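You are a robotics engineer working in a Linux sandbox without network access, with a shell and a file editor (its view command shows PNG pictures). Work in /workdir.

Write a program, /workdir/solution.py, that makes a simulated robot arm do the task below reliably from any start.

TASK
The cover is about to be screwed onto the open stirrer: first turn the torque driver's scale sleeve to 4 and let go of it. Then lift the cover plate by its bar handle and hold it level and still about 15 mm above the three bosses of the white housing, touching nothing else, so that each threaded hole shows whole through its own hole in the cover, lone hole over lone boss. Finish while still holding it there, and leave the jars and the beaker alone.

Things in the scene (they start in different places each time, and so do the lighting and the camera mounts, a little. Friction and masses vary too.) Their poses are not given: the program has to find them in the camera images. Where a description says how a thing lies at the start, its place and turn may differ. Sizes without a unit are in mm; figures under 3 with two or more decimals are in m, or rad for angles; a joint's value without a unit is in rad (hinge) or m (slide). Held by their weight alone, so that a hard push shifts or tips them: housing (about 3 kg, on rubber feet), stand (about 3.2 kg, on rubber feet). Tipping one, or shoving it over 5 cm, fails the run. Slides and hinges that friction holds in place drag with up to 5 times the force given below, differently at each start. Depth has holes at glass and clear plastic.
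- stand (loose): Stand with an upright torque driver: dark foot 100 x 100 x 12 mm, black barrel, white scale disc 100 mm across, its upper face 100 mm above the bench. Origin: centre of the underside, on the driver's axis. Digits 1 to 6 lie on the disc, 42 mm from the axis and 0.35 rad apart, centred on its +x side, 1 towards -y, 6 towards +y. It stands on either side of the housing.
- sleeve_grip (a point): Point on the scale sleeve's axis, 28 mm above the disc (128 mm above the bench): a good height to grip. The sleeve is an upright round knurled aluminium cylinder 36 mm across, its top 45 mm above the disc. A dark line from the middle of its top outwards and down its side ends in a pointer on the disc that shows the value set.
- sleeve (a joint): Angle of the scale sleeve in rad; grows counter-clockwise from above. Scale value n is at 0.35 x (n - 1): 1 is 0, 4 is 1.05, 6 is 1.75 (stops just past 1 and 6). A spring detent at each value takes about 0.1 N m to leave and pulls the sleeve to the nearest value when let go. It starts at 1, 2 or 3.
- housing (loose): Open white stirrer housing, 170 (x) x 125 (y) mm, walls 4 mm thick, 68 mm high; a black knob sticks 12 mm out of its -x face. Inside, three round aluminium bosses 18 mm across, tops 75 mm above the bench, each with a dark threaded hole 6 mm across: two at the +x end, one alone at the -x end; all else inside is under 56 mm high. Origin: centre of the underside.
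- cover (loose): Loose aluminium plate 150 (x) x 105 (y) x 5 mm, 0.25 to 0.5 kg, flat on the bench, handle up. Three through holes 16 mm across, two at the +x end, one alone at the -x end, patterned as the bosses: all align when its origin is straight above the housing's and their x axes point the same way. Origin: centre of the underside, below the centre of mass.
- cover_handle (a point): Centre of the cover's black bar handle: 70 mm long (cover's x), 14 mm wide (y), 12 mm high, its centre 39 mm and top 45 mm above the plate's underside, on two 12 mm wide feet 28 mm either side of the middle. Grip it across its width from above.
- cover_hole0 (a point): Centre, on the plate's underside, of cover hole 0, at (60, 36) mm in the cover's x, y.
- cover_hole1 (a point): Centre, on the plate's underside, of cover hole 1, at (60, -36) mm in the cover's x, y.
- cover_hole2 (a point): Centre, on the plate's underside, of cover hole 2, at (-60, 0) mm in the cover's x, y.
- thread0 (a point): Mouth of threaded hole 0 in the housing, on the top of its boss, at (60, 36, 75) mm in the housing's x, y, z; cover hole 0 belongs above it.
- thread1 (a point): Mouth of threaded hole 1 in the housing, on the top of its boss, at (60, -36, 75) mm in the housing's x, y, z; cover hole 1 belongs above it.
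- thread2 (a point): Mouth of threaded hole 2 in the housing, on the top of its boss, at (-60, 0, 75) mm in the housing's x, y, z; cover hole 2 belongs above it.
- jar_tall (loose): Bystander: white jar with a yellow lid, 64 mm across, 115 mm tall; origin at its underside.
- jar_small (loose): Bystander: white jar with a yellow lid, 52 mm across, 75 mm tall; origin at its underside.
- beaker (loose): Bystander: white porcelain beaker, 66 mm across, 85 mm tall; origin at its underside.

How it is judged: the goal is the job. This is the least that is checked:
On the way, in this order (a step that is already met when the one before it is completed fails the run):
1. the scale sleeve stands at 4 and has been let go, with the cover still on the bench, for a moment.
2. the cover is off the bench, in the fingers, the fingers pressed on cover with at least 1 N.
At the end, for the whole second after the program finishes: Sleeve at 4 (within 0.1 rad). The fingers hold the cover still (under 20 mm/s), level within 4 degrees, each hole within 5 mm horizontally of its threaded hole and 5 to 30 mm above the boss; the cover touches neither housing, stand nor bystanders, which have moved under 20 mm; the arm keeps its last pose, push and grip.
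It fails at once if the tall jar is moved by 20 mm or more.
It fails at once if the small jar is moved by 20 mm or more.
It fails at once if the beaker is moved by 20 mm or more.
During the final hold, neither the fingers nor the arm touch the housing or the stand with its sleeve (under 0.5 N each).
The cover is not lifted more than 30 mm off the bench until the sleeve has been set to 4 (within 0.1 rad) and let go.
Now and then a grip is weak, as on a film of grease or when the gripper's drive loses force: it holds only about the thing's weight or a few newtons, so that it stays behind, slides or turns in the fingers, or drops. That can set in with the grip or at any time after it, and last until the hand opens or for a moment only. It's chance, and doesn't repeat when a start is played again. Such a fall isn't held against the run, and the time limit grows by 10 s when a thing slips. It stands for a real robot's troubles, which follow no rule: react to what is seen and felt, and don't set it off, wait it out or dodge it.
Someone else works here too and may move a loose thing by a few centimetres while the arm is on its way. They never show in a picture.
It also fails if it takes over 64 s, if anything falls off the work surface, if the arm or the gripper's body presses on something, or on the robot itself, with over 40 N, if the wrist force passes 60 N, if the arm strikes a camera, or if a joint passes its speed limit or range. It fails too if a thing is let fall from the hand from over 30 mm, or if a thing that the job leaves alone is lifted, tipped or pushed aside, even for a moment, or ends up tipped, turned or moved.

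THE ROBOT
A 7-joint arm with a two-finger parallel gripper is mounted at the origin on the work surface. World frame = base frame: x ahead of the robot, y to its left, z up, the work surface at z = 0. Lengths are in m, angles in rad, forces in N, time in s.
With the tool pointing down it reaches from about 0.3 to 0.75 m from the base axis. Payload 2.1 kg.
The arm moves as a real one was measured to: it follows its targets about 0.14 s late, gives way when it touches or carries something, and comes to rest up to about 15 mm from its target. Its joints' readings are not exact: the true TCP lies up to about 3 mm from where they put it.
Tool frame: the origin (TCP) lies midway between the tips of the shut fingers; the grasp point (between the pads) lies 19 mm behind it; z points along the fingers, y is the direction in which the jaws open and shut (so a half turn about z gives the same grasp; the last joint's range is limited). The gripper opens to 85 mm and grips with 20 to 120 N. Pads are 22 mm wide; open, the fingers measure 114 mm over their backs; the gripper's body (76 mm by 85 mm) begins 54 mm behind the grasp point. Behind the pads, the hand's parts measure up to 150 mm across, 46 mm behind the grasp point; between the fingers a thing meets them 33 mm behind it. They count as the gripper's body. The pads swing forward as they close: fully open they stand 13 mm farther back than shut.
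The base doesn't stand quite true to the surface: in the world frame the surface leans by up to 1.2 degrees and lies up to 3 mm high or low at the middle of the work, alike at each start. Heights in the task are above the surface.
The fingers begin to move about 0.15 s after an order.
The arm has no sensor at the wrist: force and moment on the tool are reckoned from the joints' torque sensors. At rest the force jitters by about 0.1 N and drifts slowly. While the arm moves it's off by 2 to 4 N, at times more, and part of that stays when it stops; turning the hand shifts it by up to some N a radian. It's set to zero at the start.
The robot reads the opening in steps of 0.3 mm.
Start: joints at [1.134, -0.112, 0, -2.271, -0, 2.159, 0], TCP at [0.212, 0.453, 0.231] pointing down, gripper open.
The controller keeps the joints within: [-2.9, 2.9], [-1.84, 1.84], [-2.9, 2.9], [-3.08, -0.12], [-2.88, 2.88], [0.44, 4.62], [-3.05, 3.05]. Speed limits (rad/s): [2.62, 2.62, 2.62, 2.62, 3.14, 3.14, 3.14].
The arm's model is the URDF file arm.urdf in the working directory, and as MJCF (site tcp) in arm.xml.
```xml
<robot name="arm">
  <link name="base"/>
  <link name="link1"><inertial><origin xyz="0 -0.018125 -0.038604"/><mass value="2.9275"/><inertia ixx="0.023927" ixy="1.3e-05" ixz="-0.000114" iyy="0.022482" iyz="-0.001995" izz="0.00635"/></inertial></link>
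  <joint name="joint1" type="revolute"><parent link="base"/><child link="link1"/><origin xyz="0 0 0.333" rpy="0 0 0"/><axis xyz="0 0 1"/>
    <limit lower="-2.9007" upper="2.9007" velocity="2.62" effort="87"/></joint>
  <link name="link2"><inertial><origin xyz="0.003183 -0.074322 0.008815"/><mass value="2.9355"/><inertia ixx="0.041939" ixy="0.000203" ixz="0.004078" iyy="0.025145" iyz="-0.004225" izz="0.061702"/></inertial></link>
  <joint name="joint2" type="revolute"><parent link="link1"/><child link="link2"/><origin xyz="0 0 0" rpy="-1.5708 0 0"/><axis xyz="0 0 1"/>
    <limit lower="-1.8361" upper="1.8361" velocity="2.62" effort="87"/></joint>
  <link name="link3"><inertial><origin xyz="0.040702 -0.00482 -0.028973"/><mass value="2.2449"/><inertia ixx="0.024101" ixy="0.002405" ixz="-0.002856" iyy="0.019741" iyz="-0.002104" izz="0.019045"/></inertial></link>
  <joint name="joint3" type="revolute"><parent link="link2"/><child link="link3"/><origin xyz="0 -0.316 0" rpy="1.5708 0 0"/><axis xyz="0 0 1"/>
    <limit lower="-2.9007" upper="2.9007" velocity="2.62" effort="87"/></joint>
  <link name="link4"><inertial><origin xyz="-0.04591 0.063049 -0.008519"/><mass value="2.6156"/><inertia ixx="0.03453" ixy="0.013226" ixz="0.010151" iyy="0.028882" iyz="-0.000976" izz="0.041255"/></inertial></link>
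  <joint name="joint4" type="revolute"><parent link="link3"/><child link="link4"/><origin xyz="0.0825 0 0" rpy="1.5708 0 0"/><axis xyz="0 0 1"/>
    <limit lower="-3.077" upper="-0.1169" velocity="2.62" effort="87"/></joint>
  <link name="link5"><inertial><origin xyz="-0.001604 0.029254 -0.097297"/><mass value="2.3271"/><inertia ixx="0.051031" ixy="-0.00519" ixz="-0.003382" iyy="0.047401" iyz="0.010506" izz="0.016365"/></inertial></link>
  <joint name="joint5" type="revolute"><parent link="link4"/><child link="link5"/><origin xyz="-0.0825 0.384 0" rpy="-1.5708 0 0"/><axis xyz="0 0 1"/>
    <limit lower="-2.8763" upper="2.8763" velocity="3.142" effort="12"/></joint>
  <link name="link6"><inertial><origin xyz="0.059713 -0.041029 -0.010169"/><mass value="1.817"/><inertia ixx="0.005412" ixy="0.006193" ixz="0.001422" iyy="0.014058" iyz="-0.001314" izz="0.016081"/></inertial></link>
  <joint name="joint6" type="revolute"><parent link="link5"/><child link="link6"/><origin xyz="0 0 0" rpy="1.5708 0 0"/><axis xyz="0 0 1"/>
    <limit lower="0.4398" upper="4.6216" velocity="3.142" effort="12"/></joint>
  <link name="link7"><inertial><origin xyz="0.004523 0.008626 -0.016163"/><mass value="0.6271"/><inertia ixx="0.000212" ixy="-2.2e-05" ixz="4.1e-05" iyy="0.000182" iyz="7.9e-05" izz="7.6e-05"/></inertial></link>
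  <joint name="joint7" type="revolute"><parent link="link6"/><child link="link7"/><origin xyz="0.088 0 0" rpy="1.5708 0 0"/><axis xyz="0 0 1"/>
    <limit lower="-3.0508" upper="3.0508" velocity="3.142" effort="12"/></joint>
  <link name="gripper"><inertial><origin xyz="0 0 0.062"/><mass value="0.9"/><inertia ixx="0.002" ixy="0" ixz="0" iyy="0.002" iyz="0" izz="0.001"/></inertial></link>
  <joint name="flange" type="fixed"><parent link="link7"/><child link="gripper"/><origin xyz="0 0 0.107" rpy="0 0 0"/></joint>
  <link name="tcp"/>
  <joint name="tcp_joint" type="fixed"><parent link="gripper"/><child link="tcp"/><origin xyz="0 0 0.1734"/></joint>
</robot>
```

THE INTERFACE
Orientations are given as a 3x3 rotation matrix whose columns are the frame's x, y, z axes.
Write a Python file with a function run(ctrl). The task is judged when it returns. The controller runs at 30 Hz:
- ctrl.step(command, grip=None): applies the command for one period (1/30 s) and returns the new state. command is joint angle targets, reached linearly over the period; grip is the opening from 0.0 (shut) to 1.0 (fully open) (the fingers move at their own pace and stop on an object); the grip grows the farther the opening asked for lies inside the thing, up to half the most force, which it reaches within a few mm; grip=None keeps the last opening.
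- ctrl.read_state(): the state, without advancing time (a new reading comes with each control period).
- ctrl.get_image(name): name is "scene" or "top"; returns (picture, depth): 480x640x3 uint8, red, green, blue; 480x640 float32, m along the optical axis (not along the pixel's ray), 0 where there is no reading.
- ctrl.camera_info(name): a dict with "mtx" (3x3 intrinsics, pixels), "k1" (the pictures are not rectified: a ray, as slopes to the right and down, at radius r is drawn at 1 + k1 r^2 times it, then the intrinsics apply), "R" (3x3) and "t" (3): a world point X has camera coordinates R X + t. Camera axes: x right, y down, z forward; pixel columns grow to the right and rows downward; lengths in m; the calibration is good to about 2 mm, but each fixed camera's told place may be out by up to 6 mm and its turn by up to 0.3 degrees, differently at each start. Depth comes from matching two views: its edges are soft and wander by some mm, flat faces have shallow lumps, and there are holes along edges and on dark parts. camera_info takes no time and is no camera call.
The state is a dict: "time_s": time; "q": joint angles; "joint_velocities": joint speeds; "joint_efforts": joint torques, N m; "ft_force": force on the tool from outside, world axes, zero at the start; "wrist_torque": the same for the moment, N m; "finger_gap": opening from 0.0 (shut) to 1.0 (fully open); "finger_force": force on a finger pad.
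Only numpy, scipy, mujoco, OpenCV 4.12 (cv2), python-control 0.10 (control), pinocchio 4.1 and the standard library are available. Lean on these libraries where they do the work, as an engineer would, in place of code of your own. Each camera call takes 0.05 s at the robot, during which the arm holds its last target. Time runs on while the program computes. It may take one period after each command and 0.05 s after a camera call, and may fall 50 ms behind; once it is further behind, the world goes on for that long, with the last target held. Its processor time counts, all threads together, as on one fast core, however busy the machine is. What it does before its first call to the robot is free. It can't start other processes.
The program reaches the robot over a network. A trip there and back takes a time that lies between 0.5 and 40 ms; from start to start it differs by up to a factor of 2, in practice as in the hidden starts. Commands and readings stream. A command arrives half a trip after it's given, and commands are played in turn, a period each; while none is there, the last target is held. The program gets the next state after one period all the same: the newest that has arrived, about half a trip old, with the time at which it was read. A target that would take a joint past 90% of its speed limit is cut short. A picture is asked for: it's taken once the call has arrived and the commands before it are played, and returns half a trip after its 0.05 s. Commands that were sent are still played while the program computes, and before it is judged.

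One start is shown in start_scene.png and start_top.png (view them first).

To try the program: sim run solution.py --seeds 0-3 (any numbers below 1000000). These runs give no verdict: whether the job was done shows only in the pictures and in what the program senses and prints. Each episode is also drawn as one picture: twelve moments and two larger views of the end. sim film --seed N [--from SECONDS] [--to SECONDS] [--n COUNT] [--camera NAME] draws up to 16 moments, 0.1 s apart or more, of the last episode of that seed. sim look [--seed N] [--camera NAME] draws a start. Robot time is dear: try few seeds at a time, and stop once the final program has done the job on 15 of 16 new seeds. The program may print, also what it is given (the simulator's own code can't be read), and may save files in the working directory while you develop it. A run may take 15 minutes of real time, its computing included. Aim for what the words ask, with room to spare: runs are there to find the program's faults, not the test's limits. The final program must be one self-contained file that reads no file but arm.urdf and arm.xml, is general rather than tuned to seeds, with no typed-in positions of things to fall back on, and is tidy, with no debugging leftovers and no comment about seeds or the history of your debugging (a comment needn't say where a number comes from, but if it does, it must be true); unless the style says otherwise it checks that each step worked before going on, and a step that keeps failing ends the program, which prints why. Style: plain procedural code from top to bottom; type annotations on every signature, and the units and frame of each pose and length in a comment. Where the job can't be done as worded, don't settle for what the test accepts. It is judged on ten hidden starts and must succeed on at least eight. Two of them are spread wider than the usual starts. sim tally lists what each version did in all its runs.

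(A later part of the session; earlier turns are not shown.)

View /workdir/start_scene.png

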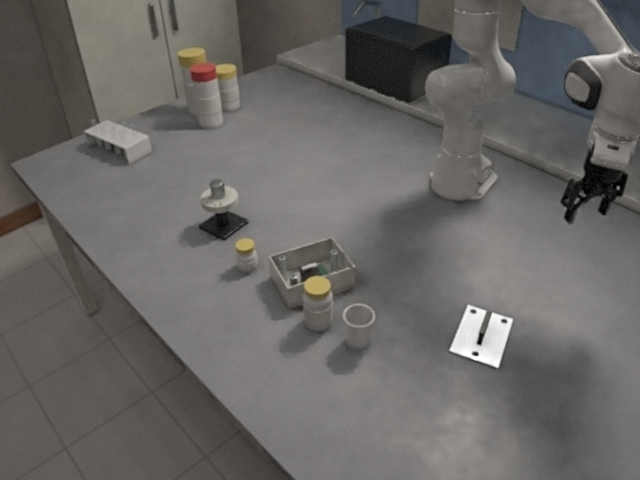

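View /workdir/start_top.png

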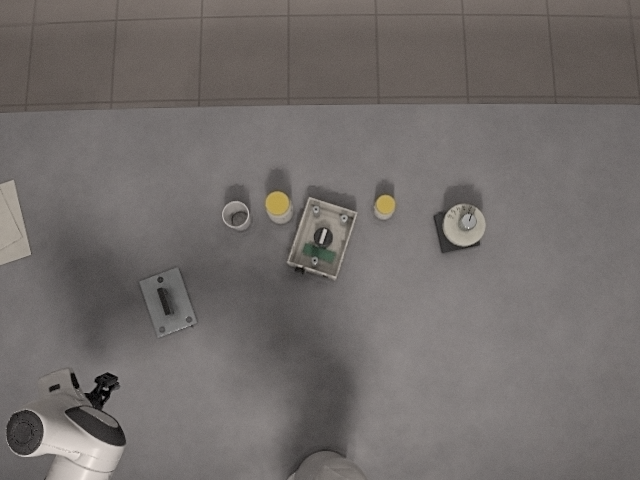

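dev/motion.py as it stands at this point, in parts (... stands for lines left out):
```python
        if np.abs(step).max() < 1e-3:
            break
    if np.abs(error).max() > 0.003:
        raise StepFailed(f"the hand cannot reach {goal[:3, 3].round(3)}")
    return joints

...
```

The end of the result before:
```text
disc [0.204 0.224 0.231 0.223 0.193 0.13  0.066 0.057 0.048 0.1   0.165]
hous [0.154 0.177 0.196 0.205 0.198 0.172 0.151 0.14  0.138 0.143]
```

```bash
cd /workdir; cat > solution.py <<'E'
"""Set the torque driver's sleeve to 4, then hold the cover 15 mm above the housing's bosses.

Things are found by fitting models of their edges to the colour pictures; depth only gives first
guesses and tells what is hidden. The cover is held with the hand leaning back a little, so that the
top camera sees past the wrist and measures cover and housing in the same picture.

Lengths are in m and angles in rad. A pose is a 4x4 matrix, in the bench frame unless said otherwise:
the world frame tilted so that the bench is z = 0. The hand frame has the tool's axes and its origin
at the grasp point.
"""
from dataclasses import dataclass, replace
from typing import Any

import cv2
import mujoco
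import numpy as np
from scipy.interpolate import CubicSpline
from scipy.optimize import lsq_linear
from scipy.spatial.transform import Rotation

Array = np.ndarray
UP = np.array([0.0, 0.0, 1.0])
ORIGIN = np.zeros(3)

# The things; m, each in its own frame.
DISC_RADIUS, DISC_BOTTOM, DISC_TOP = 0.050, 0.080, 0.100
SLEEVE_RADIUS, SLEEVE_TOP = 0.018, 0.145
DIGIT_RADIUS = 0.042
RIM_TOP, BOSS_TOP = 0.068, 0.075
PLATE_TOP, BAR_MIDDLE, BAR_TOP, BAR_WIDTH = 0.005, 0.039, 0.045, 0.014
HOLES = np.array([[0.060, 0.036, 0.0], [0.060, -0.036, 0.0], [-0.060, 0.0, 0.0]])

# The job.
DETENT = 0.35  # rad from one scale value to the next
WANTED_VALUE = 4
SLEEVE_GRIP = 0.131  # m above the bench; keeps the fingertips clear of the disc
HOVER_GAP = 0.015  # m from the bosses up to the cover
HAND_LEAN = 0.35  # rad, towards the cover's -x end
TRIES = 4  # for each half of the job

# The part of the bench that is searched, as a map.
MAP_CORNER = np.array([0.15, -0.66])  # m, bench frame
MAP_CELL = 0.004  # m
MAP_SHAPE = (185, 330)  # cells along x and y
WORK_MIDDLE = np.array([0.5, 0.0, 0.0])  # m, world frame; the bench is taken to pass through it

# Doubt in a pose before it is fitted, along (m) and about (rad) the bench axes.
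LEVEL = np.array([0.01, 0.01, 1e-5, 1e-5, 1e-5, 0.1])
FREE = np.array([0.01, 0.01, 0.01, 0.05, 0.05, 0.1])
HELD = np.array([0.01, 0.01, 0.001, 0.002, 0.002, 0.003])

# The arm.
PERIOD = 1 / 30  # s
FULL_OPENING = 0.085  # m
GRASP_BEHIND_TCP = 0.019  # m, along the tool's z
DOWNWARD = np.diag([1.0, -1.0, -1.0, 1.0])  # the hand pointing down, in a frame with z up
JOINT_LOW = np.array([-2.8, -1.74, -2.8, -3.0, -2.78, 0.54, -2.97])  # rad, inside the real limits
JOINT_HIGH = np.array([2.8, 1.74, 2.8, -0.22, 2.78, 4.52, 2.97])
JOINT_SPEED = np.array([1.3, 1.3, 1.3, 1.3, 1.6, 1.6, 2.0])  # rad/s, the most that is planned
STILL = np.zeros(7)
# A model of how the arm follows its targets: springs (N/m, N m/rad) and dampers (the same, times s)
# at the flange and at the joints, and each joint's dry friction and steady torque error (N m).
FLANGE_SPRING, FLANGE_DAMPER = np.repeat([400.0, 15.0], 3), np.repeat([37.0, 2.0], 3)
JOINT_SPRING = np.array([40.0, 30.0, 50.0, 25.0, 35.0, 25.0, 10.0])
JOINT_DAMPER = np.array([4.0, 6.0, 5.0, 5.0, 3.0, 2.0, 1.0])
FRICTION = np.array([0.82, 1.27, 0.8, 0.75, 0.8, 0.48, 0.39])
TORQUE_ERROR = np.array([0.0, -1.35, 0.0, 0.65, 0.0, 0.0, 0.06])
COVER_WEIGHT = 3.7  # N, the middle of its range


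class StepFailed(Exception):
    """A step did not work; the message says why."""


@dataclass
class Camera:
    name: str
    matrix: Array  # intrinsics, pixels
    k1: float
    pose: Array  # bench frame
    rays: Array  # each pixel's ray at a depth of 1 m, camera frame
    depth_scale: float  # true depth over reported depth


@dataclass
class View:
    camera: Camera
    shade: Array  # log brightness
    depth: Array  # m along the optical axis, 0 where unknown
    layers: Array  # per pixel: relative brightness gradient along u and v, nearest depth around it (m)
    signed: bool  # whether an edge counts only if it is brighter on the side the model expects


@dataclass
class Robot:
    ctrl: Any
    model: mujoco.MjModel
    data: mujoco.MjData
    bench: Array  # pose of the bench frame in the world frame
    cameras: list[Camera]  # top, scene
    state: dict[str, Any]
    path: list[Array]  # the last three planned joint positions, rad, newest last
    trim: Array  # joint torque error learnt so far, N m
    opening: float = FULL_OPENING  # m, as ordered
    hold: Array | None = None  # pose of the cover in the hand frame while it is held


@dataclass
class Layout:
    """Where the things were last seen; poses in the bench frame."""
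    stand: Array
    housing: Array
    cover: Array
    cover_spot: Array  # where the cover last lay flat on the bench


# ---------------------------------------------------------------- geometry

def make_pose(position: Array, yaw: float = 0.0, pitch: float = 0.0) -> Array:
    """Pose at position (m, parent frame), turned by yaw about z, then by pitch about its own y (rad)."""
    pose = np.eye(4)
    pose[:3, :3] = Rotation.from_euler("ZY", [yaw, pitch]).as_matrix()
    pose[:3, 3] = position
    return pose


def nudged(pose: Array, shift: Array = ORIGIN, turn: Array = ORIGIN) -> Array:
    """Pose shifted (m) and turned about its own origin (rotation vector, rad), both in parent axes."""
    result = pose.copy()
    result[:3, 3] += shift
    result[:3, :3] = Rotation.from_rotvec(turn).as_matrix() @ pose[:3, :3]
    return result


def difference(goal: Array, pose: Array) -> Array:
    """The shift (m) and turn (rad), in parent axes, that nudge pose onto goal."""
    turn = Rotation.from_matrix(goal[:3, :3] @ pose[:3, :3].T).as_rotvec()
    return np.concatenate([goal[:3, 3] - pose[:3, 3], turn])


def separation(first: Array, second: Array) -> float:
    """How far (m) two poses in one frame are apart, a turn counted at the radius of the cover's holes."""
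    change = difference(first, second)
    return float(np.linalg.norm(change[:3]) + np.linalg.norm(HOLES[0]) * np.linalg.norm(change[3:]))


def transform(pose: Array, points: Array) -> Array:
    """Points (m) from the pose's own frame into its parent frame."""
    return points @ pose[:3, :3].T + pose[:3, 3]


def yaw_of(pose: Array) -> float:
    """Heading (rad) of the pose's x axis in its parent frame."""
    return float(np.arctan2(pose[1, 0], pose[0, 0]))


def bearing_of(pose: Array) -> float:
    """Direction (rad) in which a pose (bench frame) lies from the robot's base."""
    return float(np.arctan2(pose[1, 3], pose[0, 3]))


def wrap(angle: Array | float) -> Array | float:
    """The same angle (rad) within a half turn of zero."""
    return (angle + np.pi) % (2 * np.pi) - np.pi


def polar(radius: Array | float, angle: Array | float, height: float) -> Array:
    """Points at a radius (m), angle (rad) and height (m) about the z axis of their frame."""
    x, y = radius * np.cos(angle), radius * np.sin(angle)
    return np.stack([x, y, np.full_like(x, height)], axis=-1)


# ---------------------------------------------------------------- edge models
# A model has a row for each sample of an edge, in the thing's frame: its point (m), its tangent (seen
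# from above, the brighter side is on the left) and a direction that must face the camera for it to show.

def line_edges(start: Array, end: Array, facing: Array) -> Array:
    """Straight edge between two points (m, thing's frame)."""
    length = np.linalg.norm(end - start)
    count = max(1, round(length / 0.006))
    points = start + np.outer((np.arange(count) + 0.5) / count, end - start)
    return np.hstack([points, np.tile(np.r_[(end - start) / length, facing], (count, 1))])


def circle_edges(centre: Array, radius: float, count: int, bright: bool, underside: bool = False) -> Array:
    """Level circle (m, thing's frame), brighter or darker inside; only the near half of an underside shows."""
    outward = polar(1.0, np.linspace(0, 2 * np.pi, count, endpoint=False), 0.0)
    tangent = np.cross(UP, outward) * (1 if bright else -1)
    return np.hstack([centre + radius * outward, tangent, outward if underside else np.tile(UP, (count, 1))])


def rectangle_sides(centre: Array, length: float, width: float) -> list[tuple[Array, Array]]:
    """Start and end (m, thing's frame) of each side of a level rectangle, counter-clockwise."""
    corners = centre + np.array([[1, 1, 0], [-1, 1, 0], [-1, -1, 0], [1, -1, 0]]) * [length / 2, width / 2, 0]
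    return list(zip(corners, np.roll(corners, -1, axis=0)))


def top_edges(length: float, width: float, height: float, bright: bool) -> Array:
    """Level rectangle about the z axis (m, thing's frame), brighter or darker inside."""
    return np.vstack([line_edges(*(side if bright else side[::-1]), UP)
                      for side in rectangle_sides(height * UP, length, width)])


def wall_edges(base: Array, length: float, width: float, height: float) -> Array:
    """Bottom and upright edges of a box standing on base (m, thing's frame); they don't show from above."""
    rows = []
    for start, end in rectangle_sides(base, length, width):
        facing = np.cross(end - start, UP) / np.linalg.norm(end - start) - 0.45 * UP
        rows += [line_edges(start, end, facing), line_edges(start, start + height * UP, facing),
                 line_edges(end, end + height * UP, facing)]
    return np.vstack(rows)


def placed_edges(model: Array, pose: Array) -> Array:
    """The model carried from the pose's own frame into its parent frame."""
    rotation = pose[:3, :3].T
    return np.hstack([transform(pose, model[:, :3]), model[:, 3:6] @ rotation, model[:, 6:] @ rotation])


DISC = np.vstack([circle_edges(DISC_TOP * UP, DISC_RADIUS, 56, True),
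                  circle_edges(DISC_BOTTOM * UP, DISC_RADIUS, 56, True, underside=True)])
STAND = np.vstack([DISC, circle_edges(SLEEVE_TOP * UP, SLEEVE_RADIUS, 16, True),
                   top_edges(0.100, 0.100, 0.012, False), wall_edges(ORIGIN, 0.100, 0.100, 0.012)])
HOUSING = np.vstack([*(circle_edges(hole + BOSS_TOP * UP, 0.003, 16, False) for hole in HOLES),
                     top_edges(0.170, 0.125, RIM_TOP, True), top_edges(0.162, 0.117, RIM_TOP, False),
                     wall_edges(0.002 * UP, 0.170, 0.125, RIM_TOP - 0.002)])
COVER = np.vstack([*(circle_edges(hole + PLATE_TOP * UP, 0.008, 20, False) for hole in HOLES),
                   top_edges(0.150, 0.105, PLATE_TOP, True), top_edges(0.070, BAR_WIDTH, BAR_TOP, False),
                   wall_edges(ORIGIN, 0.150, 0.105, PLATE_TOP),
                   *(wall_edges(np.array([x, 0, PLATE_TOP]), 0.012, 0.012, 0.028) for x in (-0.028, 0.028))])
HANDLE_GRASP = make_pose(BAR_MIDDLE * UP, pitch=-HAND_LEAN) @ DOWNWARD  # the hand in the cover's frame


# ---------------------------------------------------------------- cameras

def project(camera: Camera, points: Array) -> tuple[Array, Array]:
    """Pixels and depths (m) of points (m, bench frame)."""
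    local = (points - camera.pose[:3, 3]) @ camera.pose[:3, :3]
    slopes = local[..., :2] / local[..., 2:]
    slopes = slopes * (1 + camera.k1 * (slopes ** 2).sum(axis=-1, keepdims=True))
    return slopes * np.diag(camera.matrix)[:2] + camera.matrix[:2, 2], local[..., 2]


def sample(image: Array, pixels: Array, method: int = cv2.INTER_LINEAR) -> Array:
    """Image values at a two-dimensional array of pixels."""
    return cv2.remap(image, pixels.astype(np.float32, copy=False), None, method, borderMode=cv2.BORDER_REPLICATE)


def told_camera(ctrl: Any, name: str) -> Camera:
    """The camera as calibrated; its pose is still in the world frame."""
    info = ctrl.camera_info(name)
    matrix = np.asarray(info["mtx"], float)
    pose = np.eye(4)
    pose[:3, :3] = np.asarray(info["R"]).T
    pose[:3, 3] = -pose[:3, :3] @ info["t"]
    right, down = cv2.initInverseRectificationMap(matrix, np.array([info["k1"], 0, 0, 0]), np.eye(3),
                                                  np.eye(3), (640, 480), cv2.CV_32FC1)
    return Camera(name, matrix, info["k1"], pose, np.dstack([right, down, np.ones_like(right)]), 1.0)


def take_view(ctrl: Any, camera: Camera) -> View:
    """Take a picture and prepare it for edge fitting. From the side, any edge may be lit either way."""
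    picture, depth = ctrl.get_image(camera.name)
    depth = depth * np.float32(camera.depth_scale)
    grey = cv2.cvtColor(picture, cv2.COLOR_RGB2GRAY).astype(np.float32) + 10
    level = cv2.blur(grey, (11, 11))
    gradients = [cv2.Scharr(grey, cv2.CV_32F, *order, scale=1 / 32) / level for order in ((1, 0), (0, 1))]
    nearest = cv2.erode(cv2.medianBlur(np.where(depth > 0, depth, np.float32(9)), 3), np.ones((5, 5)))
    return View(camera, np.log(grey), depth, cv2.merge([*gradients, nearest]), camera.name == "top")


def look(robot: Robot) -> list[View]:
    """Fresh top and scene views."""
    return [take_view(robot.ctrl, camera) for camera in robot.cameras]


def depth_points(camera: Camera, rays: Array, depth: Array) -> Array:
    """The known depths (m) along rays (camera frame) as points (m) in the frame the camera is posed in."""
    return transform(camera.pose, (rays * depth[..., None])[depth > 0])


def fit_plane(points: Array, band: float) -> tuple[Array, Array]:
    """Upward normal and a point (m) of the plane that most points (m, any frame with z up) lie within
    band (m) of."""
    centre = np.median(points, axis=0)
    design = np.column_stack([points[:, :2] - centre[:2], np.ones(len(points))])
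    near = np.ones(len(points), bool)
    for _ in range(4):
        plane = np.linalg.lstsq(design[near], points[near, 2], rcond=None)[0]
        misses = np.abs(design @ plane - points[:, 2])
        near = misses <= max(band, np.median(misses))
    normal = np.array([-plane[0], -plane[1], 1.0])
    return normal / np.linalg.norm(normal), np.r_[centre[:2], plane[2]]


def level_cameras(ctrl: Any) -> tuple[Array, list[Camera]]:
    """Pose of the bench frame in the world frame, and the top and scene cameras trued to that bench."""
    cameras = [told_camera(ctrl, name) for name in ("top", "scene")]
    planes = []
    for camera in cameras:
        points = depth_points(camera, camera.rays[::3, ::3], take_view(ctrl, camera).depth[::3, ::3])
        planes.append(fit_plane(points[(np.abs(points - WORK_MIDDLE) < [0.27, 0.55, 0.04]).all(axis=1)], 0.008))
    normal = np.mean([own_normal for own_normal, _ in planes], axis=0)
    bench = nudged(np.eye(4), turn=np.cross(UP, normal))
    bench[:3, 3] = WORK_MIDDLE - transform(bench, WORK_MIDDLE)
    for camera, (own_normal, point) in zip(cameras, planes):
        seen_height = (camera.pose[:3, 3] - point) @ own_normal  # m above the bench
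        camera.pose = np.linalg.inv(bench) @ nudged(camera.pose, turn=np.cross(own_normal, normal))
        camera.depth_scale = camera.pose[2, 3] / seen_height
    return bench, cameras


# ---------------------------------------------------------------- edge fitting

def edges_in_view(view: View, model: Array, pose: Array) -> tuple[Array, Array, Array, Array]:
    """The edges that face the camera with the model at pose (bench frame): their points (m, bench frame),
    pixels, depths (m) and image normals towards the brighter side."""
    edges = placed_edges(model, pose)
    edges = edges[((view.camera.pose[:3, 3] - edges[:, :3]) * edges[:, 6:]).sum(axis=1) > 0]
    pixels, depths = project(view.camera, edges[:, :3])
    along = project(view.camera, edges[:, :3] + 0.001 * edges[:, 3:6])[0] - pixels
    normals = along[:, ::-1] * [1, -1] / np.linalg.norm(along, axis=1, keepdims=True)
    return edges[:, :3], pixels, depths, normals


def contrast(view: View, pixels: Array, depths: Array, normals: Array) -> tuple[Array, Array]:
    """Gradient across each edge (rows) at its trial pixels (columns), and whether nothing nearer than the
    edge's depth (m) hides it there."""
    layers = sample(view.layers, pixels)
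    normals = normals.astype(np.float32)
    gradient = layers[..., 0] * normals[:, :1] + layers[..., 1] * normals[:, 1:]
    visible = layers[..., 2] > depths[:, None].astype(np.float32) - 0.04
    return (gradient if view.signed else np.abs(gradient)), visible


def ticks(reach: float, step: float) -> Array:
    """Multiples of step from -reach to reach."""
    return np.arange(-round(reach / step), round(reach / step) + 1) * step


def shift_grid(reach: float, step: float, heights: tuple[float, ...] = (0.0,)) -> Array:
    """Shifts (m, bench frame) of up to reach along the bench, at each of the heights."""
    return np.stack(np.meshgrid(ticks(reach, step), ticks(reach, step), heights), axis=-1).reshape(-1, 3)


def turned_poses(pose: Array, reach: float, step: float) -> list[Array]:
    """The pose (bench frame) turned about its own z by up to reach (rad) either way."""
    return [pose @ make_pose(ORIGIN, angle) for angle in ticks(reach, step)]


def search(views: list[View], model: Array, poses: list[Array], shifts: Array) -> tuple[Array, float]:
    """Of all poses under all shifts (m; both bench frame), the one best borne out by edges, and its score."""
    scores = np.zeros((len(poses), len(shifts)))
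    for view in views:
        for row, pose in zip(scores, poses):
            points, pixels, depths, normals = edges_in_view(view, model, pose)
            centre = points.mean(axis=0)
            offsets = project(view.camera, centre + shifts)[0] - project(view.camera, centre)[0]
            trials = pixels.astype(np.float32)[:, None] + offsets.astype(np.float32)
            gradient, visible = contrast(view, trials, depths, normals)
            row += (visible * gradient / (np.abs(gradient) + 0.06)).sum(axis=0) / len(model)
    best_pose, best_shift = np.unravel_index(scores.argmax(), scores.shape)
    return nudged(poses[best_pose], shifts[best_shift]), float(scores.max())


def edge_gaps(view: View, model: Array, pose: Array, window: float) -> tuple[Array, Array, Array]:
    """For each visible edge sample at pose (bench frame): the pixels to an image edge about window pixels
    away or less, that edge's strength (0 to 1), and the pixels the sample moves per m and rad of nudge."""
    points, pixels, depths, normals = edges_in_view(view, model, pose)
    steps = ticks(3.0, 0.25)  # pixels along the normal
    gradient, visible = contrast(view, pixels[:, None] + steps[:, None] * normals[:, None], depths, normals)
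    inner = gradient[:, 1:-1]
    peaks = (inner >= gradient[:, :-2]) & (inner >= gradient[:, 2:]) & (inner > 0)
    strengths = peaks * inner / (np.abs(inner) + 0.04)
    best = (strengths * np.exp(-0.5 * (steps[1:-1] / window) ** 2)).argmax(axis=1)
    around = np.exp(-0.5 * ((steps - steps[best + 1, None]) / 0.6) ** 2) * np.maximum(gradient, 1e-6) ** 2
    gaps = around @ steps / around.sum(axis=1)
    pull = np.stack([((project(view.camera, points + 0.001 * axis)[0] - pixels) * normals).sum(axis=1)
                     for axis in np.eye(3)], axis=1) / 0.001
    jacobian = np.hstack([pull, np.cross(points - pose[:3, 3], pull)])
    keep = visible[:, len(steps) // 2]
    return gaps[keep], strengths[np.arange(len(best)), best][keep], jacobian[keep]


def refine(views: list[View], model: Array, pose: Array, doubt: Array) -> Array:
    """Robust fit of the model to the image edges near pose (bench frame), known to within doubt (m, rad)."""
    start = pose
    for window in (1.5, 1.2, 1.0, 0.8, 0.8, 0.8):
        parts = [edge_gaps(view, model, pose, window) for view in views]
        gaps, strengths, jacobian = (np.concatenate(part) for part in zip(*parts))
        weighted = jacobian.T * (strengths ** 2 / (1 + (gaps / window) ** 2) ** 2)
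        change = np.linalg.solve(weighted @ jacobian + np.diag(doubt ** -2),
                                 weighted @ gaps + difference(start, pose) / doubt ** 2)
        pose = nudged(pose, change[:3], change[3:])
    return pose


def support(view: View, model: Array, pose: Array) -> float:
    """Share of the model's visible edge samples that lie on an image edge at pose (bench frame)."""
    gaps, strengths, _ = edge_gaps(view, model, pose, 0.8)
    return float(((np.abs(gaps) < 0.8) & (strengths > 0.35)).sum() / max(len(gaps), 30))


def confirmed(view: View, model: Array, pose: Array, name: str) -> Array:
    """The pose (bench frame), provided the view bears it out."""
    if support(view, model, pose) < 0.5:
        raise StepFailed(f"the {name} cannot be made out in the {view.camera.name} picture")
    return pose


def has_moved(views: list[View], model: Array, pose: Array) -> bool:
    """Whether a thing fits the views clearly better a few centimetres away than at pose (bench frame)."""
    _, staying = search(views, model, turned_poses(pose, 0.02, 0.02), shift_grid(0.003, 0.0015))
    _, anywhere = search(views, model, turned_poses(pose, 0.24, 0.06), shift_grid(0.048, 0.003))
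    return anywhere > 1.08 * staying


# ---------------------------------------------------------------- finding the things

def map_points(height: float) -> Array:
    """Centres of the map's cells at a height (m, bench frame)."""
    cells = np.stack(np.indices(MAP_SHAPE), axis=-1) * MAP_CELL + MAP_CORNER
    return np.dstack([cells, np.full(MAP_SHAPE, height)])


def occupancy(view: View, low: float, high: float) -> Array:
    """Map that is 1 where the depth shows something between two heights (m, bench frame)."""
    points = depth_points(view.camera, view.camera.rays, view.depth)
    points = points[(points[:, 2] > low) & (points[:, 2] < high)]
    cells = np.rint((points[:, :2] - MAP_CORNER) / MAP_CELL).astype(int)
    cells = cells[((cells >= 0) & (cells < MAP_SHAPE)).all(axis=1)]
    grid = np.zeros(MAP_SHAPE, np.float32)
    grid[cells[:, 0], cells[:, 1]] = 1
    return grid


def box_patch(length: float, width: float, yaw: float, reach: float) -> Array:
    """Map patch, reach (m) to each side, that is 1 inside a centred box (m) turned by yaw (rad)."""
    x, y = np.meshgrid(ticks(reach, MAP_CELL), ticks(reach, MAP_CELL), indexing="ij")
    along, across = x * np.cos(yaw) + y * np.sin(yaw), y * np.cos(yaw) - x * np.sin(yaw)
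    inside = np.minimum(length / 2 - np.abs(along), width / 2 - np.abs(across))
    return np.clip(inside / MAP_CELL + 0.5, 0, 1).astype(np.float32)


def map_response(grid: Array, shape: Array, surround: Array) -> Array:
    """For each cell, the map's mean under one patch less its mean under another."""
    return cv2.filter2D(grid, -1, shape / shape.sum() - surround / surround.sum(), borderType=cv2.BORDER_CONSTANT)


def map_peaks(responses: list[Array], count: int) -> list[Array]:
    """Poses (bench frame) of the best separate peaks in response maps for yaws spread over a half turn."""
    stack = np.array(responses)
    best = stack.max(axis=0)
    poses = []
    for _ in range(count):
        row, column = np.unravel_index(best.argmax(), MAP_SHAPE)
        place = MAP_CORNER + MAP_CELL * np.array([row, column])
        poses.append(make_pose(np.r_[place, 0], np.pi * stack[:, row, column].argmax() / len(stack)))
        cv2.circle(best, (int(column), int(row)), 10, -9.0, -1)
    return poses


def best_match(view: View, model: Array, guesses: list[Array], reach: float) -> Array:
    """Best pose of the model within reach (m) of any guess (both bench frame), either way round."""
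    matches = [search([view], model, turned_poses(guess @ make_pose(ORIGIN, flip), 0.16, 0.04),
                      shift_grid(reach, 0.002)) for guess in guesses for flip in (0.0, np.pi)]
    return max(matches, key=lambda match: match[1])[0]


def find_housing(top: View) -> Array:
    """Housing pose (bench frame): its walls in the depth, then its rim and threads in the picture."""
    walls = occupancy(top, 0.025, 0.085)
    responses = []
    for yaw in np.linspace(0, np.pi, 18, endpoint=False):
        inner, wall, outer = (box_patch(0.166 + grow, 0.121 + grow, yaw, 0.13) for grow in (-0.016, 0.016, 0.04))
        responses.append(map_response(walls, wall - inner, outer - wall))
    housing = best_match(top, HOUSING, map_peaks(responses, 2), 0.014)
    return confirmed(top, HOUSING, refine([top], HOUSING, housing, LEVEL), "housing")


def onto_depth(top: View, guess: Array) -> Array:
    """A cover guessed flat on the bench, raised and tilted to where the depth shows its plate if it has
    come to rest on something; poses in the bench frame."""
    plate = np.stack(np.meshgrid(ticks(0.05, 0.005), [-0.035, -0.03, -0.025, 0.025, 0.03, 0.035], [0.03]), axis=-1)
    pixels = project(top.camera, transform(guess, plate[:, :, 0]))[0]
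    points = depth_points(top.camera, sample(top.camera.rays, pixels), sample(top.depth, pixels, cv2.INTER_NEAREST))
    if len(points) < 30 or not 0.017 < np.median(points[:, 2]) < 0.13:
        return guess
    normal, point = fit_plane(points, 0.006)
    eye = top.camera.pose[:3, 3]
    rays = transform(guess, np.array([[-0.03, 0, BAR_TOP], [0.03, 0, BAR_TOP]])) - eye
    ends = eye + rays * (((point - eye) @ normal + BAR_TOP - PLATE_TOP) / (rays @ normal))[:, None]
    along = (ends[1] - ends[0]) / np.linalg.norm(ends[1] - ends[0])
    pose = make_pose(ends.mean(axis=0) - BAR_TOP * normal)
    pose[:3, :3] = np.column_stack([along, np.cross(normal, along), normal])
    return pose


def lies_flat(cover: Array) -> bool:
    """Whether the cover at this pose (bench frame) lies flat on the bench."""
    return bool(cover[2, 3] < 0.001)


def find_cover(views: list[View]) -> Array:
    """Cover pose (bench frame): dark bars in the top picture, then the whole outline with its holes."""
    top = views[0]
    shade = sample(top.shade, project(top.camera, map_points(BAR_TOP))[0])
    dark = cv2.morphologyEx(shade, cv2.MORPH_BLACKHAT, cv2.getStructuringElement(cv2.MORPH_ELLIPSE, (9, 9)))
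    responses = []
    for yaw in np.linspace(0, np.pi, 18, endpoint=False):
        bar = box_patch(0.070, BAR_WIDTH, yaw, 0.06)
        responses.append(map_response(np.minimum(dark, 0.5), bar, box_patch(0.095, 0.050, yaw, 0.06) - bar))
    cover = best_match(top, COVER, [onto_depth(top, guess) for guess in map_peaks(responses, 6)], 0.010)
    if lies_flat(cover):
        cover = refine([top], COVER, cover, LEVEL)
    else:
        cover = refine(views, COVER, refine([top], COVER, cover, FREE), FREE)
    return confirmed(top, COVER, cover, "cover")


def mark_profile(top: View, stand: Array, radii: Array, angles: Array, height: float) -> Array:
    """Darkness of thin marks at each angle (rad), averaged over radii at a height (m), all in the frame of
    the stand, whose pose is in the bench frame."""
    marks = cv2.morphologyEx(top.shade, cv2.MORPH_BLACKHAT, np.ones((5, 5)))
    return sample(marks, project(top.camera, transform(stand, polar(radii[:, None], angles, height)))[0]).mean(axis=0)


def find_stand(top: View) -> Array:
    """Stand pose (bench frame): the disc gives its place, the digits and the square foot its heading."""
    radii = np.hypot(*np.meshgrid(ticks(0.07, MAP_CELL), ticks(0.07, MAP_CELL)))
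    disc = (radii < DISC_RADIUS).astype(np.float32)
    guess = map_peaks([map_response(occupancy(top, 0.085, 0.16), disc, (radii < 0.07) - disc)], 1)
    place = refine([top], DISC, search([top], DISC, guess, shift_grid(0.016, 0.002))[0], LEVEL)[:3, 3]
    yaws = np.radians(np.arange(360))
    darkness = mark_profile(top, make_pose(place), DIGIT_RADIUS + ticks(0.004, 0.001), yaws, DISC_TOP)
    offsets = wrap(yaws - yaws[:, None]) / DETENT  # scale values from the middle of the scale
    comb = (np.abs(offsets) < 3) * (1 - np.cos(2 * np.pi * offsets))
    digits = comb @ np.sqrt(np.maximum(darkness - np.median(darkness), 0))
    foot = np.array([search([top], STAND, [make_pose(place, yaw)], ORIGIN[None])[1] for yaw in yaws[:90]])
    score = digits / digits.max() + 0.5 * np.tile((foot - foot.min()) / np.ptp(foot), 4)
    return confirmed(top, STAND, refine([top], STAND, make_pose(place, yaws[score.argmax()]), LEVEL), "stand")


def read_scale(top: View, stand: Array) -> float:
    """The scale value, unrounded, that the sleeve points to; the stand's pose is in the bench frame."""
    values = np.arange(0.6, 6.45, 0.05)
    angles = (values - 3.5) * DETENT  # rad, stand's frame
    line = mark_profile(top, stand, np.linspace(0.005, 0.015, 9), angles, SLEEVE_TOP)
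    pointer = mark_profile(top, stand, np.linspace(0.021, 0.031, 9), angles, DISC_TOP)
    return float(values[(line + 0.5 * pointer).argmax()])


def survey(robot: Robot, views: list[View]) -> Layout:
    """Find the things, and move the scene camera so that it sees them where the top camera does."""
    top, scene = views
    stand, housing, cover = find_stand(top), find_housing(top), find_cover(views)
    middle = make_pose(housing[:3, 3])
    model = np.vstack([placed_edges(edges, np.linalg.inv(middle) @ pose)
                       for edges, pose in ((STAND, stand), (HOUSING, housing), (COVER, cover))])
    seen, _ = search([scene], model, turned_poses(middle, 0.012, 0.004), shift_grid(0.024, 0.002))
    seen = refine([scene], model, seen, np.array([0.01, 0.01, 0.002, 0.001, 0.001, 0.01]))
    scene.camera.pose = middle @ np.linalg.inv(seen) @ scene.camera.pose
    # Both calibrations are about equally doubtful, so the arm aims halfway between them.
    robot.bench = nudged(robot.bench, 0.5 * (seen[:3, 3] - middle[:3, 3]) * [1, 1, 0])
    return Layout(stand, housing, cover, cover)


# ---------------------------------------------------------------- moving the arm

def hand_pose(robot: Robot, joints: Array) -> Array:
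    """Hand pose (bench frame) at these joint angles (rad)."""
    robot.data.qpos[:] = joints
    mujoco.mj_kinematics(robot.model, robot.data)
    tcp = robot.data.site("tcp")
    pose = np.eye(4)
    pose[:3, :3] = tcp.xmat.reshape(3, 3)
    pose[:3, 3] = tcp.xpos - GRASP_BEHIND_TCP * pose[:3, 2]
    return np.linalg.inv(robot.bench) @ pose


def hand_now(robot: Robot) -> Array:
    """Hand pose (bench frame) by the newest joint readings."""
    return hand_pose(robot, robot.ctrl.read_state()["q"])


def jacobian_at(robot: Robot, point: Array) -> Array:
    """World-frame Jacobian of a point (m, world frame) on the hand, at the joints last given to hand_pose."""
    jacobian = np.zeros((6, 7))
    mujoco.mj_comPos(robot.model, robot.data)
    mujoco.mj_jac(robot.model, robot.data, jacobian[:3], jacobian[3:], point, robot.model.body("gripper").id)
    return jacobian


def solve_joints(robot: Robot, goal: Array, joints: Array, swing: float) -> Array:
    """Joint angles (rad), near the given ones, for a hand pose (bench frame); the third joint, which
    swings the elbow, stays as near to swing (rad) as the limits allow."""
    elbow = 0.005 * np.eye(7)[2]
    joints = np.clip(joints, JOINT_LOW, JOINT_HIGH)
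    for _ in range(30):
        hand = robot.bench @ hand_pose(robot, joints)
        error = difference(robot.bench @ goal, hand)
        system = np.vstack([jacobian_at(robot, hand[:3, 3]), elbow, 0.002 * np.eye(7)])
        step = lsq_linear(system, np.r_[error, elbow @ (swing - joints), STILL],
                          (JOINT_LOW - joints, JOINT_HIGH - joints), method="bvls").x
        joints = joints + step / max(1.0, np.abs(step).max() / 0.3)
        if np.abs(step).max() < 1e-3:
            break
    if np.abs(error).max() > 0.003:
        raise StepFailed(f"the hand cannot reach {goal[:3, 3].round(3)}")
    return joints


def plan(robot: Robot, goal: Array, speed: float) -> Array:
    """Joint angles (rad), a row per period, that take the hand to goal (bench frame) on an arc about the
    base at up to speed (m/s), turning it the way round that the last joint allows."""
    start = hand_pose(robot, robot.path[-1])
    radii = np.array([np.linalg.norm(pose[:2, 3]) for pose in (start, goal)])  # m from the base axis
    bearings = np.array([bearing_of(start), bearing_of(goal)])
    turn = wrap(yaw_of(goal) - yaw_of(start))
    guess = robot.path[-1].copy()
    guess[[0, 6]] += bearings[1] - bearings[0] - np.array([0, turn])
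    if abs(turn) > 0.5:
        turn += guess[6] - wrap(guess[6])
        guess[6] = wrap(guess[6])
    swings = [robot.path[-1][2], solve_joints(robot, goal, guess, 0.0)[2]]
    lean = difference(nudged(goal, turn=-turn * UP), start)[3:]
    distance = np.linalg.norm(goal[:3, 3] - start[:3, 3])
    shares = np.linspace(0, 1, 3 + int(distance / 0.06 + abs(turn) / 0.4))
    knots = [robot.path[-1]]
    for share in shares[1:]:
        pose = nudged(nudged(start, turn=share * lean), turn=share * turn * UP)
        blend = np.array([1 - share, share])
        pose[:3, 3] = polar(blend @ radii, blend @ bearings, blend @ [start[2, 3], goal[2, 3]])
        knots.append(solve_joints(robot, pose, knots[-1], blend @ swings))
    rates = np.abs(np.diff(knots, axis=0)).max(axis=0) * (len(shares) - 1)  # rad per whole path
    duration = max(1.875 * distance / speed, 1.875 * (rates / JOINT_SPEED).max(),
                   0.3 + 1.6 * np.sqrt(distance), 0.3 + 0.6 * np.sqrt(rates.max()))
    time = np.linspace(0, 1, int(duration / PERIOD) + 1)
    return CubicSpline(shares, knots)(time ** 3 * (10 - 15 * time + 6 * time ** 2))


def servo(robot: Robot, joints: Array, speed: Array = STILL, acceleration: Array = STILL,
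          firm: bool = True) -> None:
    """Run one period towards the planned joint angles (rad), speeds and accelerations. The target sent leads
    them by what the soft arm needs against damping, inertia, friction and load. If firm, it also corrects
    the arm's error; if not, the arm gives way to what it grips."""
    due = 0.4 * robot.path[0] + 0.6 * robot.path[1]  # where the plan was when the state was read
    error = np.clip(due - robot.state["q"], -0.02, 0.02) * firm
    hand_pose(robot, joints)
    flange = jacobian_at(robot, robot.data.body("gripper").xpos)
    spring = flange.T * FLANGE_SPRING @ flange + np.diag(JOINT_SPRING)
    damper = flange.T * FLANGE_DAMPER @ flange + np.diag(JOINT_DAMPER)
    inertial = np.zeros(7)
    mujoco.mj_crb(robot.model, robot.data)
    mujoco.mj_mulM(robot.model, robot.data, inertial, acceleration)
    if np.abs(speed).max() < 0.15:
        robot.trim = np.clip(robot.trim + 2.0 * PERIOD * spring @ error,
                             TORQUE_ERROR - 2 * FRICTION, TORQUE_ERROR + 2 * FRICTION)
    friction = 0.8 * FRICTION * np.clip(speed / 0.01 + error / 0.0015, -1, 1)
    torque = damper @ speed + inertial + friction + robot.trim
    if robot.hold is not None:
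        torque += COVER_WEIGHT * jacobian_at(robot, robot.data.site("tcp").xpos)[2]
    target = np.clip(joints + 0.5 * error + np.linalg.solve(spring, torque), JOINT_LOW - 0.06, JOINT_HIGH + 0.06)
    robot.state = robot.ctrl.step(target, robot.opening / FULL_OPENING)
    robot.path = [*robot.path[1:], joints]


def pause(robot: Robot, seconds: float, firm: bool = True) -> None:
    """Stay at the planned pose for a while."""
    for _ in range(round(seconds / PERIOD)):
        servo(robot, robot.path[-1], firm=firm)


def stay_here(robot: Robot) -> None:
    """Plan on from where the arm is, so that it stops pushing."""
    robot.path = [np.array(robot.state["q"])] * 3


def finger_gap(robot: Robot) -> float:
    """Distance (m) between the pads."""
    return robot.state["finger_gap"] * FULL_OPENING


def grips(robot: Robot, width: float) -> bool:
    """Whether the fingers press firmly on something of this width (m)."""
    return abs(finger_gap(robot) - width) < 0.004 and robot.state["finger_force"] > 15


def move(robot: Robot, goal: Array, speed: float = 0.6, push: float = 25.0, firm: bool = True) -> bool:
    """Move the hand to goal (bench frame) at up to speed (m/s). Stop short and return False if the force on
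    it changes by push (N); brake and fail if a grip on the cover gives out."""
    route = plan(robot, goal, speed)
    speeds = np.gradient(route, PERIOD, axis=0)
    accelerations = np.gradient(speeds, PERIOD, axis=0)
    force = np.array(robot.state["ft_force"])
    carrying = robot.hold is not None and grips(robot, BAR_WIDTH)
    for index in range(1, len(route)):
        servo(robot, route[index], speeds[index], accelerations[index], firm)
        if np.linalg.norm(robot.state["ft_force"] - force) > push:
            stay_here(robot)
            pause(robot, 0.2, firm=False)
            return False
        if carrying and not grips(robot, BAR_WIDTH):
            for share in np.linspace(0.9, 0, 10):
                servo(robot, robot.path[-1] + share * speeds[index] * PERIOD, share * speeds[index])
            raise StepFailed("the grip on the cover gave out")
    return True


def go(robot: Robot, goal: Array, speed: float = 0.6, tolerance: float = 0.004, push: float = 25.0) -> None:
    """Move the hand to goal (bench frame) at up to speed (m/s) without meeting a force of push (N), and let
    it come to rest within tolerance (m) of it."""
    if not move(robot, goal, speed, push):
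        raise StepFailed("the hand met something on its way")
    for _ in range(round(1.0 / PERIOD)):
        before = hand_now(robot)
        servo(robot, robot.path[-1])
        hand = hand_now(robot)
        if separation(goal, hand) < tolerance and separation(before, hand) < 0.15 * tolerance:
            return
    if separation(goal, hand) > tolerance + 0.005:
        raise StepFailed("the hand is held back from its goal")


def close_fingers(robot: Robot, width: float) -> None:
    """Close slowly on a thing of this width (m), letting the hand centre itself on it."""
    for opening in np.arange(width + 0.024, width - 0.008, -0.0013):
        robot.opening = opening
        servo(robot, robot.path[-1], firm=False)
    robot.opening = 0.0
    pause(robot, 0.35, firm=False)
    stay_here(robot)


def open_fingers(robot: Robot, opening: float) -> None:
    """Let go, opening the fingers to this width (m)."""
    stay_here(robot)
    robot.opening, robot.hold = opening, None
    pause(robot, 0.5, firm=False)


def step_aside(robot: Robot, things: list[Array]) -> None:
    """Lift the empty hand and park it where the top camera sees past it to the things (bench frame)."""
    hand = hand_pose(robot, robot.path[-1])
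    if hand[2, 3] < 0.18:
        move(robot, nudged(hand, (0.2 - hand[2, 3]) * UP))
    bearings = ticks(1.2, 0.05)
    clearance = np.min([np.abs(bearings - bearing_of(thing)) for thing in things], axis=0)
    bearing = bearings[(np.minimum(clearance, 0.55) - 0.12 * np.abs(bearings - bearing_of(hand))).argmax()]
    go(robot, make_pose(polar(0.33, bearing, 0.25), bearing) @ DOWNWARD, tolerance=0.01)


# ---------------------------------------------------------------- the sleeve

def reach_for(robot: Robot, grasp: Array, above: Array, model: Array, pose: Array, name: str) -> None:
    """Bring the hand by way of above to grasp, checking at both that the thing is still at pose (all bench frame)."""
    for goal, speed, tolerance, push in ((above, 0.6, 0.004, 25.0), (grasp, 0.2, 0.0015, 9.0)):
        go(robot, goal, speed, tolerance, push)
        if has_moved(look(robot), model, pose):
            raise StepFailed(f"the {name} has been moved")


def turn_sleeve(robot: Robot, stand: Array, turn: float, jaw_angle: float) -> None:
    """Grip the sleeve of the stand (bench frame), turn it by turn (rad) and let go; halfway through, the
    hand's heading is jaw_angle (rad) off the stand's bearing."""
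    grasp = make_pose(stand[:3, 3] + SLEEVE_GRIP * UP, bearing_of(stand) + jaw_angle - turn / 2) @ DOWNWARD
    robot.opening = 0.075
    reach_for(robot, grasp, nudged(grasp, 0.06 * UP), STAND, stand, "stand")
    close_fingers(robot, 2 * SLEEVE_RADIUS)
    try:
        if abs(finger_gap(robot) - 2 * SLEEVE_RADIUS) > 0.004:
            raise StepFailed("the fingers did not close on the sleeve")
        grasp = make_pose(hand_now(robot)[:3, 3], yaw_of(hand_now(robot)) + turn) @ DOWNWARD
        if not move(robot, grasp, push=12.0, firm=False):
            raise StepFailed("turning the sleeve pushed on the stand")
        pause(robot, 0.2, firm=False)
    finally:
        open_fingers(robot, 0.075)


def set_sleeve(robot: Robot, layout: Layout, views: list[View]) -> list[View]:
    """Turn the sleeve until the top camera reads the wanted value; return the views that showed it."""
    for attempt in range(TRIES + 1):
        try:
            layout.stand = find_stand(views[0])
            value = round(read_scale(views[0], layout.stand))
            print(f"The sleeve stands at {value}.")
            if value == WANTED_VALUE:
                return views
            if attempt == TRIES:
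                break
            turn_sleeve(robot, layout.stand, (WANTED_VALUE - value) * DETENT, attempt % 2 * np.pi / 2)
        except StepFailed as failure:
            print(f"Sleeve, try {attempt + 1}: {failure}.")
        step_aside(robot, [layout.stand, layout.cover])
        views = look(robot)
    raise StepFailed(f"the sleeve was not seen at {WANTED_VALUE} after {TRIES} tries")


# ---------------------------------------------------------------- the cover

def carry_height(top: View, layout: Layout) -> float:
    """Height (m, bench frame) at which the cover's underside clears all that stands near its way."""
    points = depth_points(top.camera, top.camera.rays[::2, ::2], top.depth[::2, ::2])
    points = points[(points[:, 2] > BOSS_TOP) & (points[:, 2] < SLEEVE_TOP + 0.01)]
    way = np.linspace(layout.cover_spot[:2, 3], layout.housing[:2, 3], 15)
    near = (np.linalg.norm(points[:, None, :2] - way, axis=2) < 0.14).any(axis=1)
    heights = np.sort(np.r_[np.full(10, BOSS_TOP + 0.01), points[near, 2]])
    return float(heights[-10] + 0.035)  # the tenth highest, so that stray readings don't count


def carry(robot: Robot, cover: Array, speed: float, tolerance: float = 0.003, push: float = 25.0) -> None:
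    """Bring the held cover to a pose (bench frame); speed (m/s), tolerance (m) and push (N) as for go."""
    check_grip(robot)
    go(robot, cover @ np.linalg.inv(robot.hold), speed, tolerance, push)
    check_grip(robot)


def check_grip(robot: Robot) -> None:
    """Fail unless the fingers press on the cover's handle."""
    robot.state = robot.ctrl.read_state()
    if not grips(robot, BAR_WIDTH):
        raise StepFailed("the fingers have no firm grip on the cover's handle")


def pick_cover(robot: Robot, cover: Array, height: float) -> None:
    """Grip the handle of the cover (bench frame) and lift its underside to height (m) above the bench."""
    grasp = cover @ HANDLE_GRASP
    robot.opening = 0.05
    reach_for(robot, grasp, nudged(grasp, (0.19 - grasp[2, 3]) * UP), COVER, cover, "cover")
    close_fingers(robot, BAR_WIDTH)
    robot.hold = np.linalg.inv(hand_now(robot)) @ cover
    carry(robot, nudged(cover, (height - cover[2, 3]) * UP), 0.3, tolerance=0.01)


def locate_held_cover(robot: Robot, views: list[View], reach: float) -> None:
    """Measure anew how the cover sits in the hand, within reach (m) along the bench of what is believed.
    Fail if it has slid down or swung between the pads."""
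    views = [replace(view, signed=False) for view in views]
    hand = hand_now(robot)
    believed = hand @ robot.hold
    firm, firm_score = search(views, COVER, [believed], shift_grid(reach, 0.0015, (-0.003, 0.0, 0.003)))
    swung = [hand @ make_pose(ORIGIN, pitch=angle) @ robot.hold for angle in ticks(0.3, 0.06)]
    slid, slid_score = search(views, COVER, swung, shift_grid(0.015, 0.003, tuple(np.arange(-0.024, 0.001, 0.003))))
    if slid_score > 1.08 * firm_score:
        robot.hold = np.linalg.inv(hand) @ slid
        raise StepFailed("the cover has slipped in the fingers")
    robot.hold = np.linalg.inv(hand) @ refine(views, COVER, firm, HELD)


def refind_housing(top: View, housing: Array) -> Array:
    """The housing's pose, a few centimetres at most from where it was (both bench frame)."""
    housing, _ = search([top], HOUSING, turned_poses(housing, 0.36, 0.04), shift_grid(0.06, 0.003))
    return confirmed(top, HOUSING, refine([top], HOUSING, housing, LEVEL), "housing")


def align_cover(robot: Robot, housing: Array) -> bool:
    """Lower the cover over the bosses and correct it until its holes are seen over theirs. Return False if
    the housing is no longer at its pose (bench frame)."""
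    goal = nudged(housing, (BOSS_TOP + HOVER_GAP) * UP)
    for _ in range(5):
        carry(robot, goal, 0.15, tolerance=0.001, push=9.0)
        pause(robot, 0.1, firm=False)
        views = look(robot)
        if has_moved(views, HOUSING, housing):
            return False
        locate_held_cover(robot, views, 0.0045)
        cover, _ = search(views[:1], COVER, [hand_now(robot) @ robot.hold], shift_grid(0.003, 0.001))
        cover = confirmed(views[0], COVER, refine(views[:1], COVER, cover, LEVEL * [1, 1, 1, 1, 1, 0.03]), "cover")
        robot.hold = np.linalg.inv(hand_now(robot)) @ cover
        misses = transform(cover, HOLES) - transform(goal, HOLES)  # m, bench frame
        aside = np.linalg.norm(misses[:, :2], axis=1).max()
        print(f"The holes are up to {aside * 1000:.1f} mm off, {(HOVER_GAP + misses[:, 2].mean()) * 1000:.1f} mm"
              " above the bosses.")
        if aside < 0.0015 and np.abs(misses[:, 2]).max() < 0.003:
            check_grip(robot)
            return True
    raise StepFailed("the cover does not settle over the bosses")


def bring_cover_over_housing(robot: Robot, layout: Layout, height: float) -> None:
    """Carry the cover at height (m above the bench) to the housing and align it. From above the cover's own
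    spot the housing is in view, so the cover goes back there whenever the housing has been moved."""
    for _ in range(TRIES):
        carry(robot, make_pose(layout.cover_spot[:3, 3] + height * UP, yaw_of(layout.housing)), 0.4)
        views = look(robot)
        locate_held_cover(robot, views, 0.018)
        layout.housing = refind_housing(views[0], layout.housing)
        carry(robot, nudged(layout.housing, height * UP), 0.4)
        views = look(robot)
        if not has_moved(views, HOUSING, layout.housing):
            locate_held_cover(robot, views, 0.006)
            if align_cover(robot, layout.housing):
                return
            carry(robot, nudged(layout.housing, height * UP), 0.3, tolerance=0.01)
        print("The housing has been moved.")
    raise StepFailed("the housing keeps moving")


def put_cover_back(robot: Robot, spot: Array, height: float) -> None:
    """Set the cover down on its spot (bench frame), by way of height (m), if it is still between the
    fingers, and open them."""
    cover = hand_now(robot) @ robot.hold
    way = [nudged(spot, -0.004 * UP)]
    if np.linalg.norm(cover[:2, 3] - spot[:2, 3]) > 0.02 or abs(wrap(yaw_of(cover) - yaw_of(spot))) > 0.1:
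        way = [nudged(cover, (height - cover[2, 3]) * UP), nudged(spot, height * UP), *way]
    for pose in way:
        if finger_gap(robot) < BAR_WIDTH / 2:
            break
        landing = pose is way[-1]
        try:
            move(robot, pose @ np.linalg.inv(robot.hold), 0.15 if landing else 0.4, 10.0 if landing else 25.0)
        except StepFailed as failure:
            print(f"Putting the cover back: {failure}.")
            if finger_gap(robot) > BAR_WIDTH / 2:
                return put_cover_back(robot, spot, height)
    open_fingers(robot, 0.05)


def hold_cover_over_housing(robot: Robot, layout: Layout, views: list[View]) -> None:
    """Fetch the cover and hold it over the bosses; after a slip or a drop, take it up afresh."""
    height = SLEEVE_TOP
    for attempt in range(TRIES):
        try:
            layout.cover = find_cover(views)
            if lies_flat(layout.cover):
                layout.cover_spot = layout.cover
            height = carry_height(views[0], layout)
            pick_cover(robot, layout.cover, height)
            bring_cover_over_housing(robot, layout, height)
            return
        except StepFailed as failure:
            print(f"Cover, try {attempt + 1}: {failure}.")
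        last_held = hand_now(robot)
        if robot.hold is not None:
            put_cover_back(robot, layout.cover_spot, height)
        step_aside(robot, [layout.cover_spot, last_held, hand_now(robot)])
        views = look(robot)
    raise StepFailed(f"the cover was not brought over the bosses in {TRIES} tries")


# ---------------------------------------------------------------- the job

def run(ctrl: Any) -> None:
    """Do the whole job, or print why it was given up."""
    cv2.setNumThreads(1)
    model = mujoco.MjModel.from_xml_path("arm.xml")
    bench, cameras = level_cameras(ctrl)
    state = ctrl.read_state()
    robot = Robot(ctrl, model, mujoco.MjData(model), bench, cameras, state, [np.array(state["q"])] * 3,
                  TORQUE_ERROR.copy())
    try:
        views = look(robot)
        layout = survey(robot, views)
        views = set_sleeve(robot, layout, views)
        hold_cover_over_housing(robot, layout, views)
        print("Done: the cover is held over the bosses.")
    except StepFailed as failure:
        print(f"Given up: {failure}.")
E
cd dev; cat > t4.py <<'E'
import sys; sys.path.insert(0,'..')
import solution as S, numpy as np, cv2, time, mujoco, pickle
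from common import load
cv2.setNumThreads(1)
np.set_printoptions(precision=2,suppress=True,linewidth=200)
class Fake:
    def __init__(s,d): s.d=d; s.n={'top':0,'scene':0}
    def camera_info(s,n): return s.d[n+'_info']
    def get_image(s,n): s.n[n]+=1; return s.d[n][s.n[n]%len(s.d[n])]
class Replay:
    def __init__(s,key): s.R=pickle.load(open(f'/workdir/data/run_{key}.pkl','rb')); s.i=0; s.st=s.R['ims'][0][2]
    def camera_info(s,n): return s.R['info'][n]
    def get_image(s,n): x=s.R['ims'][s.i]; assert x[0]==n; s.i+=1; s.st=x[2]; return x[3]
    def read_state(s): return s.st
m=mujoco.MjModel.from_xml_path('/workdir/arm.xml')
def boot(f):
    bench,cams=S.level_cameras(f); r=S.Robot(f,m,mujoco.MjData(m),bench,cams,{},[],0); v=S.look(r); return r,v,S.survey(r,v)
def overlay(view,model,pose,half=48,k=4):
    pts,px,dep,nr=S.edges_in_view(view,model,pose)
    g,vis=S.contrast(view,px[:,None],dep,nr)
    c=np.round((px.max(0)+px.min(0))/2).astype(int)
    img=cv2.cvtColor(np.clip((np.exp(view.shade)-10)*1.3,0,255).astype(np.uint8),cv2.COLOR_GRAY2BGR)
    im=cv2.getRectSubPix(img,(2*half+1,2*half+1),(float(c[0]),float(c[1])))
    im=cv2.resize(im,None,fx=k,fy=k,interpolation=cv2.INTER_CUBIC)
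    for p,v in zip(px,vis[:,0]):
        q=(p-c+half+.5)*k-.5; cv2.circle(im,(int(q[0]*16),int(q[1]*16)),12,(0,0,255) if v else (255,0,0),-1,cv2.LINE_AA,4)
    return im
def ratio(views,model,pose):
    return S.search(views,model,S.turned_poses(pose,.24,.06),S.shift_grid(.048,.003))[1]/S.search(views,model,S.turned_poses(pose,.02,.02),S.shift_grid(.003,.0015))[1]
if __name__=='__main__':
  D=load()
  for s in sorted(D):
    t0=time.process_time(); r,v,L=boot(Fake(D[s])); t1=time.process_time()
    print(s,'val %.2f t %.2f'%(S.read_scale(v[0],L.stand),t1-t0),'h %.3f'%S.carry_height(v[0],L),end=' ')
    for mo,p in ((S.HOUSING,L.housing),(S.COVER,L.cover),(S.STAND,L.stand)):
        print('| %.2f'%S.support(v[0],mo,p),(S.difference(S.refine(v[1:],mo,p,S.LEVEL),p)*1e3)[[0,1,5]],end=' ')
    print()
  rng=np.random.default_rng(0)
  for key in ('75510','33222','07644'):
    r,v,L=boot(Replay(key)); print(key)
    def chk(name,v,mo,p):
        t0=time.process_time(); a=ratio(v,mo,p); t=time.process_time()-t0
        print('  ',name,'%.2f t %.2f'%(a,t),np.array([ratio(v,mo,S.nudged(p,S.polar(d,rng.uniform(0,7),0.),S.UP*rng.uniform(-.15,.15))) for d in (.008,.008,.015,.015,.02,.02,.03,.04)]))
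    chk('stand',S.look(r),S.STAND,L.stand); chk('stand',S.look(r),S.STAND,L.stand)
    v=S.look(r); print('  val',S.read_scale(v[0],S.find_stand(v[0])), S.carry_height(v[0],L))
    chk('cover',S.look(r),S.COVER,L.cover); chk('cover',S.look(r),S.COVER,L.cover); S.look(r); r.hold=np.linalg.inv(S.hand_now(r))@L.cover
    for k in range(4):
        v=S.look(r); b=S.hand_now(r)@r.hold; t0=time.process_time()
        try: S.locate_held_cover(r,v,.018 if k<2 else .006)
        except S.StepFailed as e: print(e)
        print('   held',S.difference(S.hand_now(r)@r.hold,b)*1e3,time.process_time()-t0)
        if k>1: chk('housing',v,S.HOUSING,L.housing)
        else: print('   H',S.difference(S.refind_housing(v[0],L.housing),L.housing)*1e3)
E
OMP_NUM_THREADS=1 OPENBLAS_NUM_THREADS=1 python3 t4.py
```

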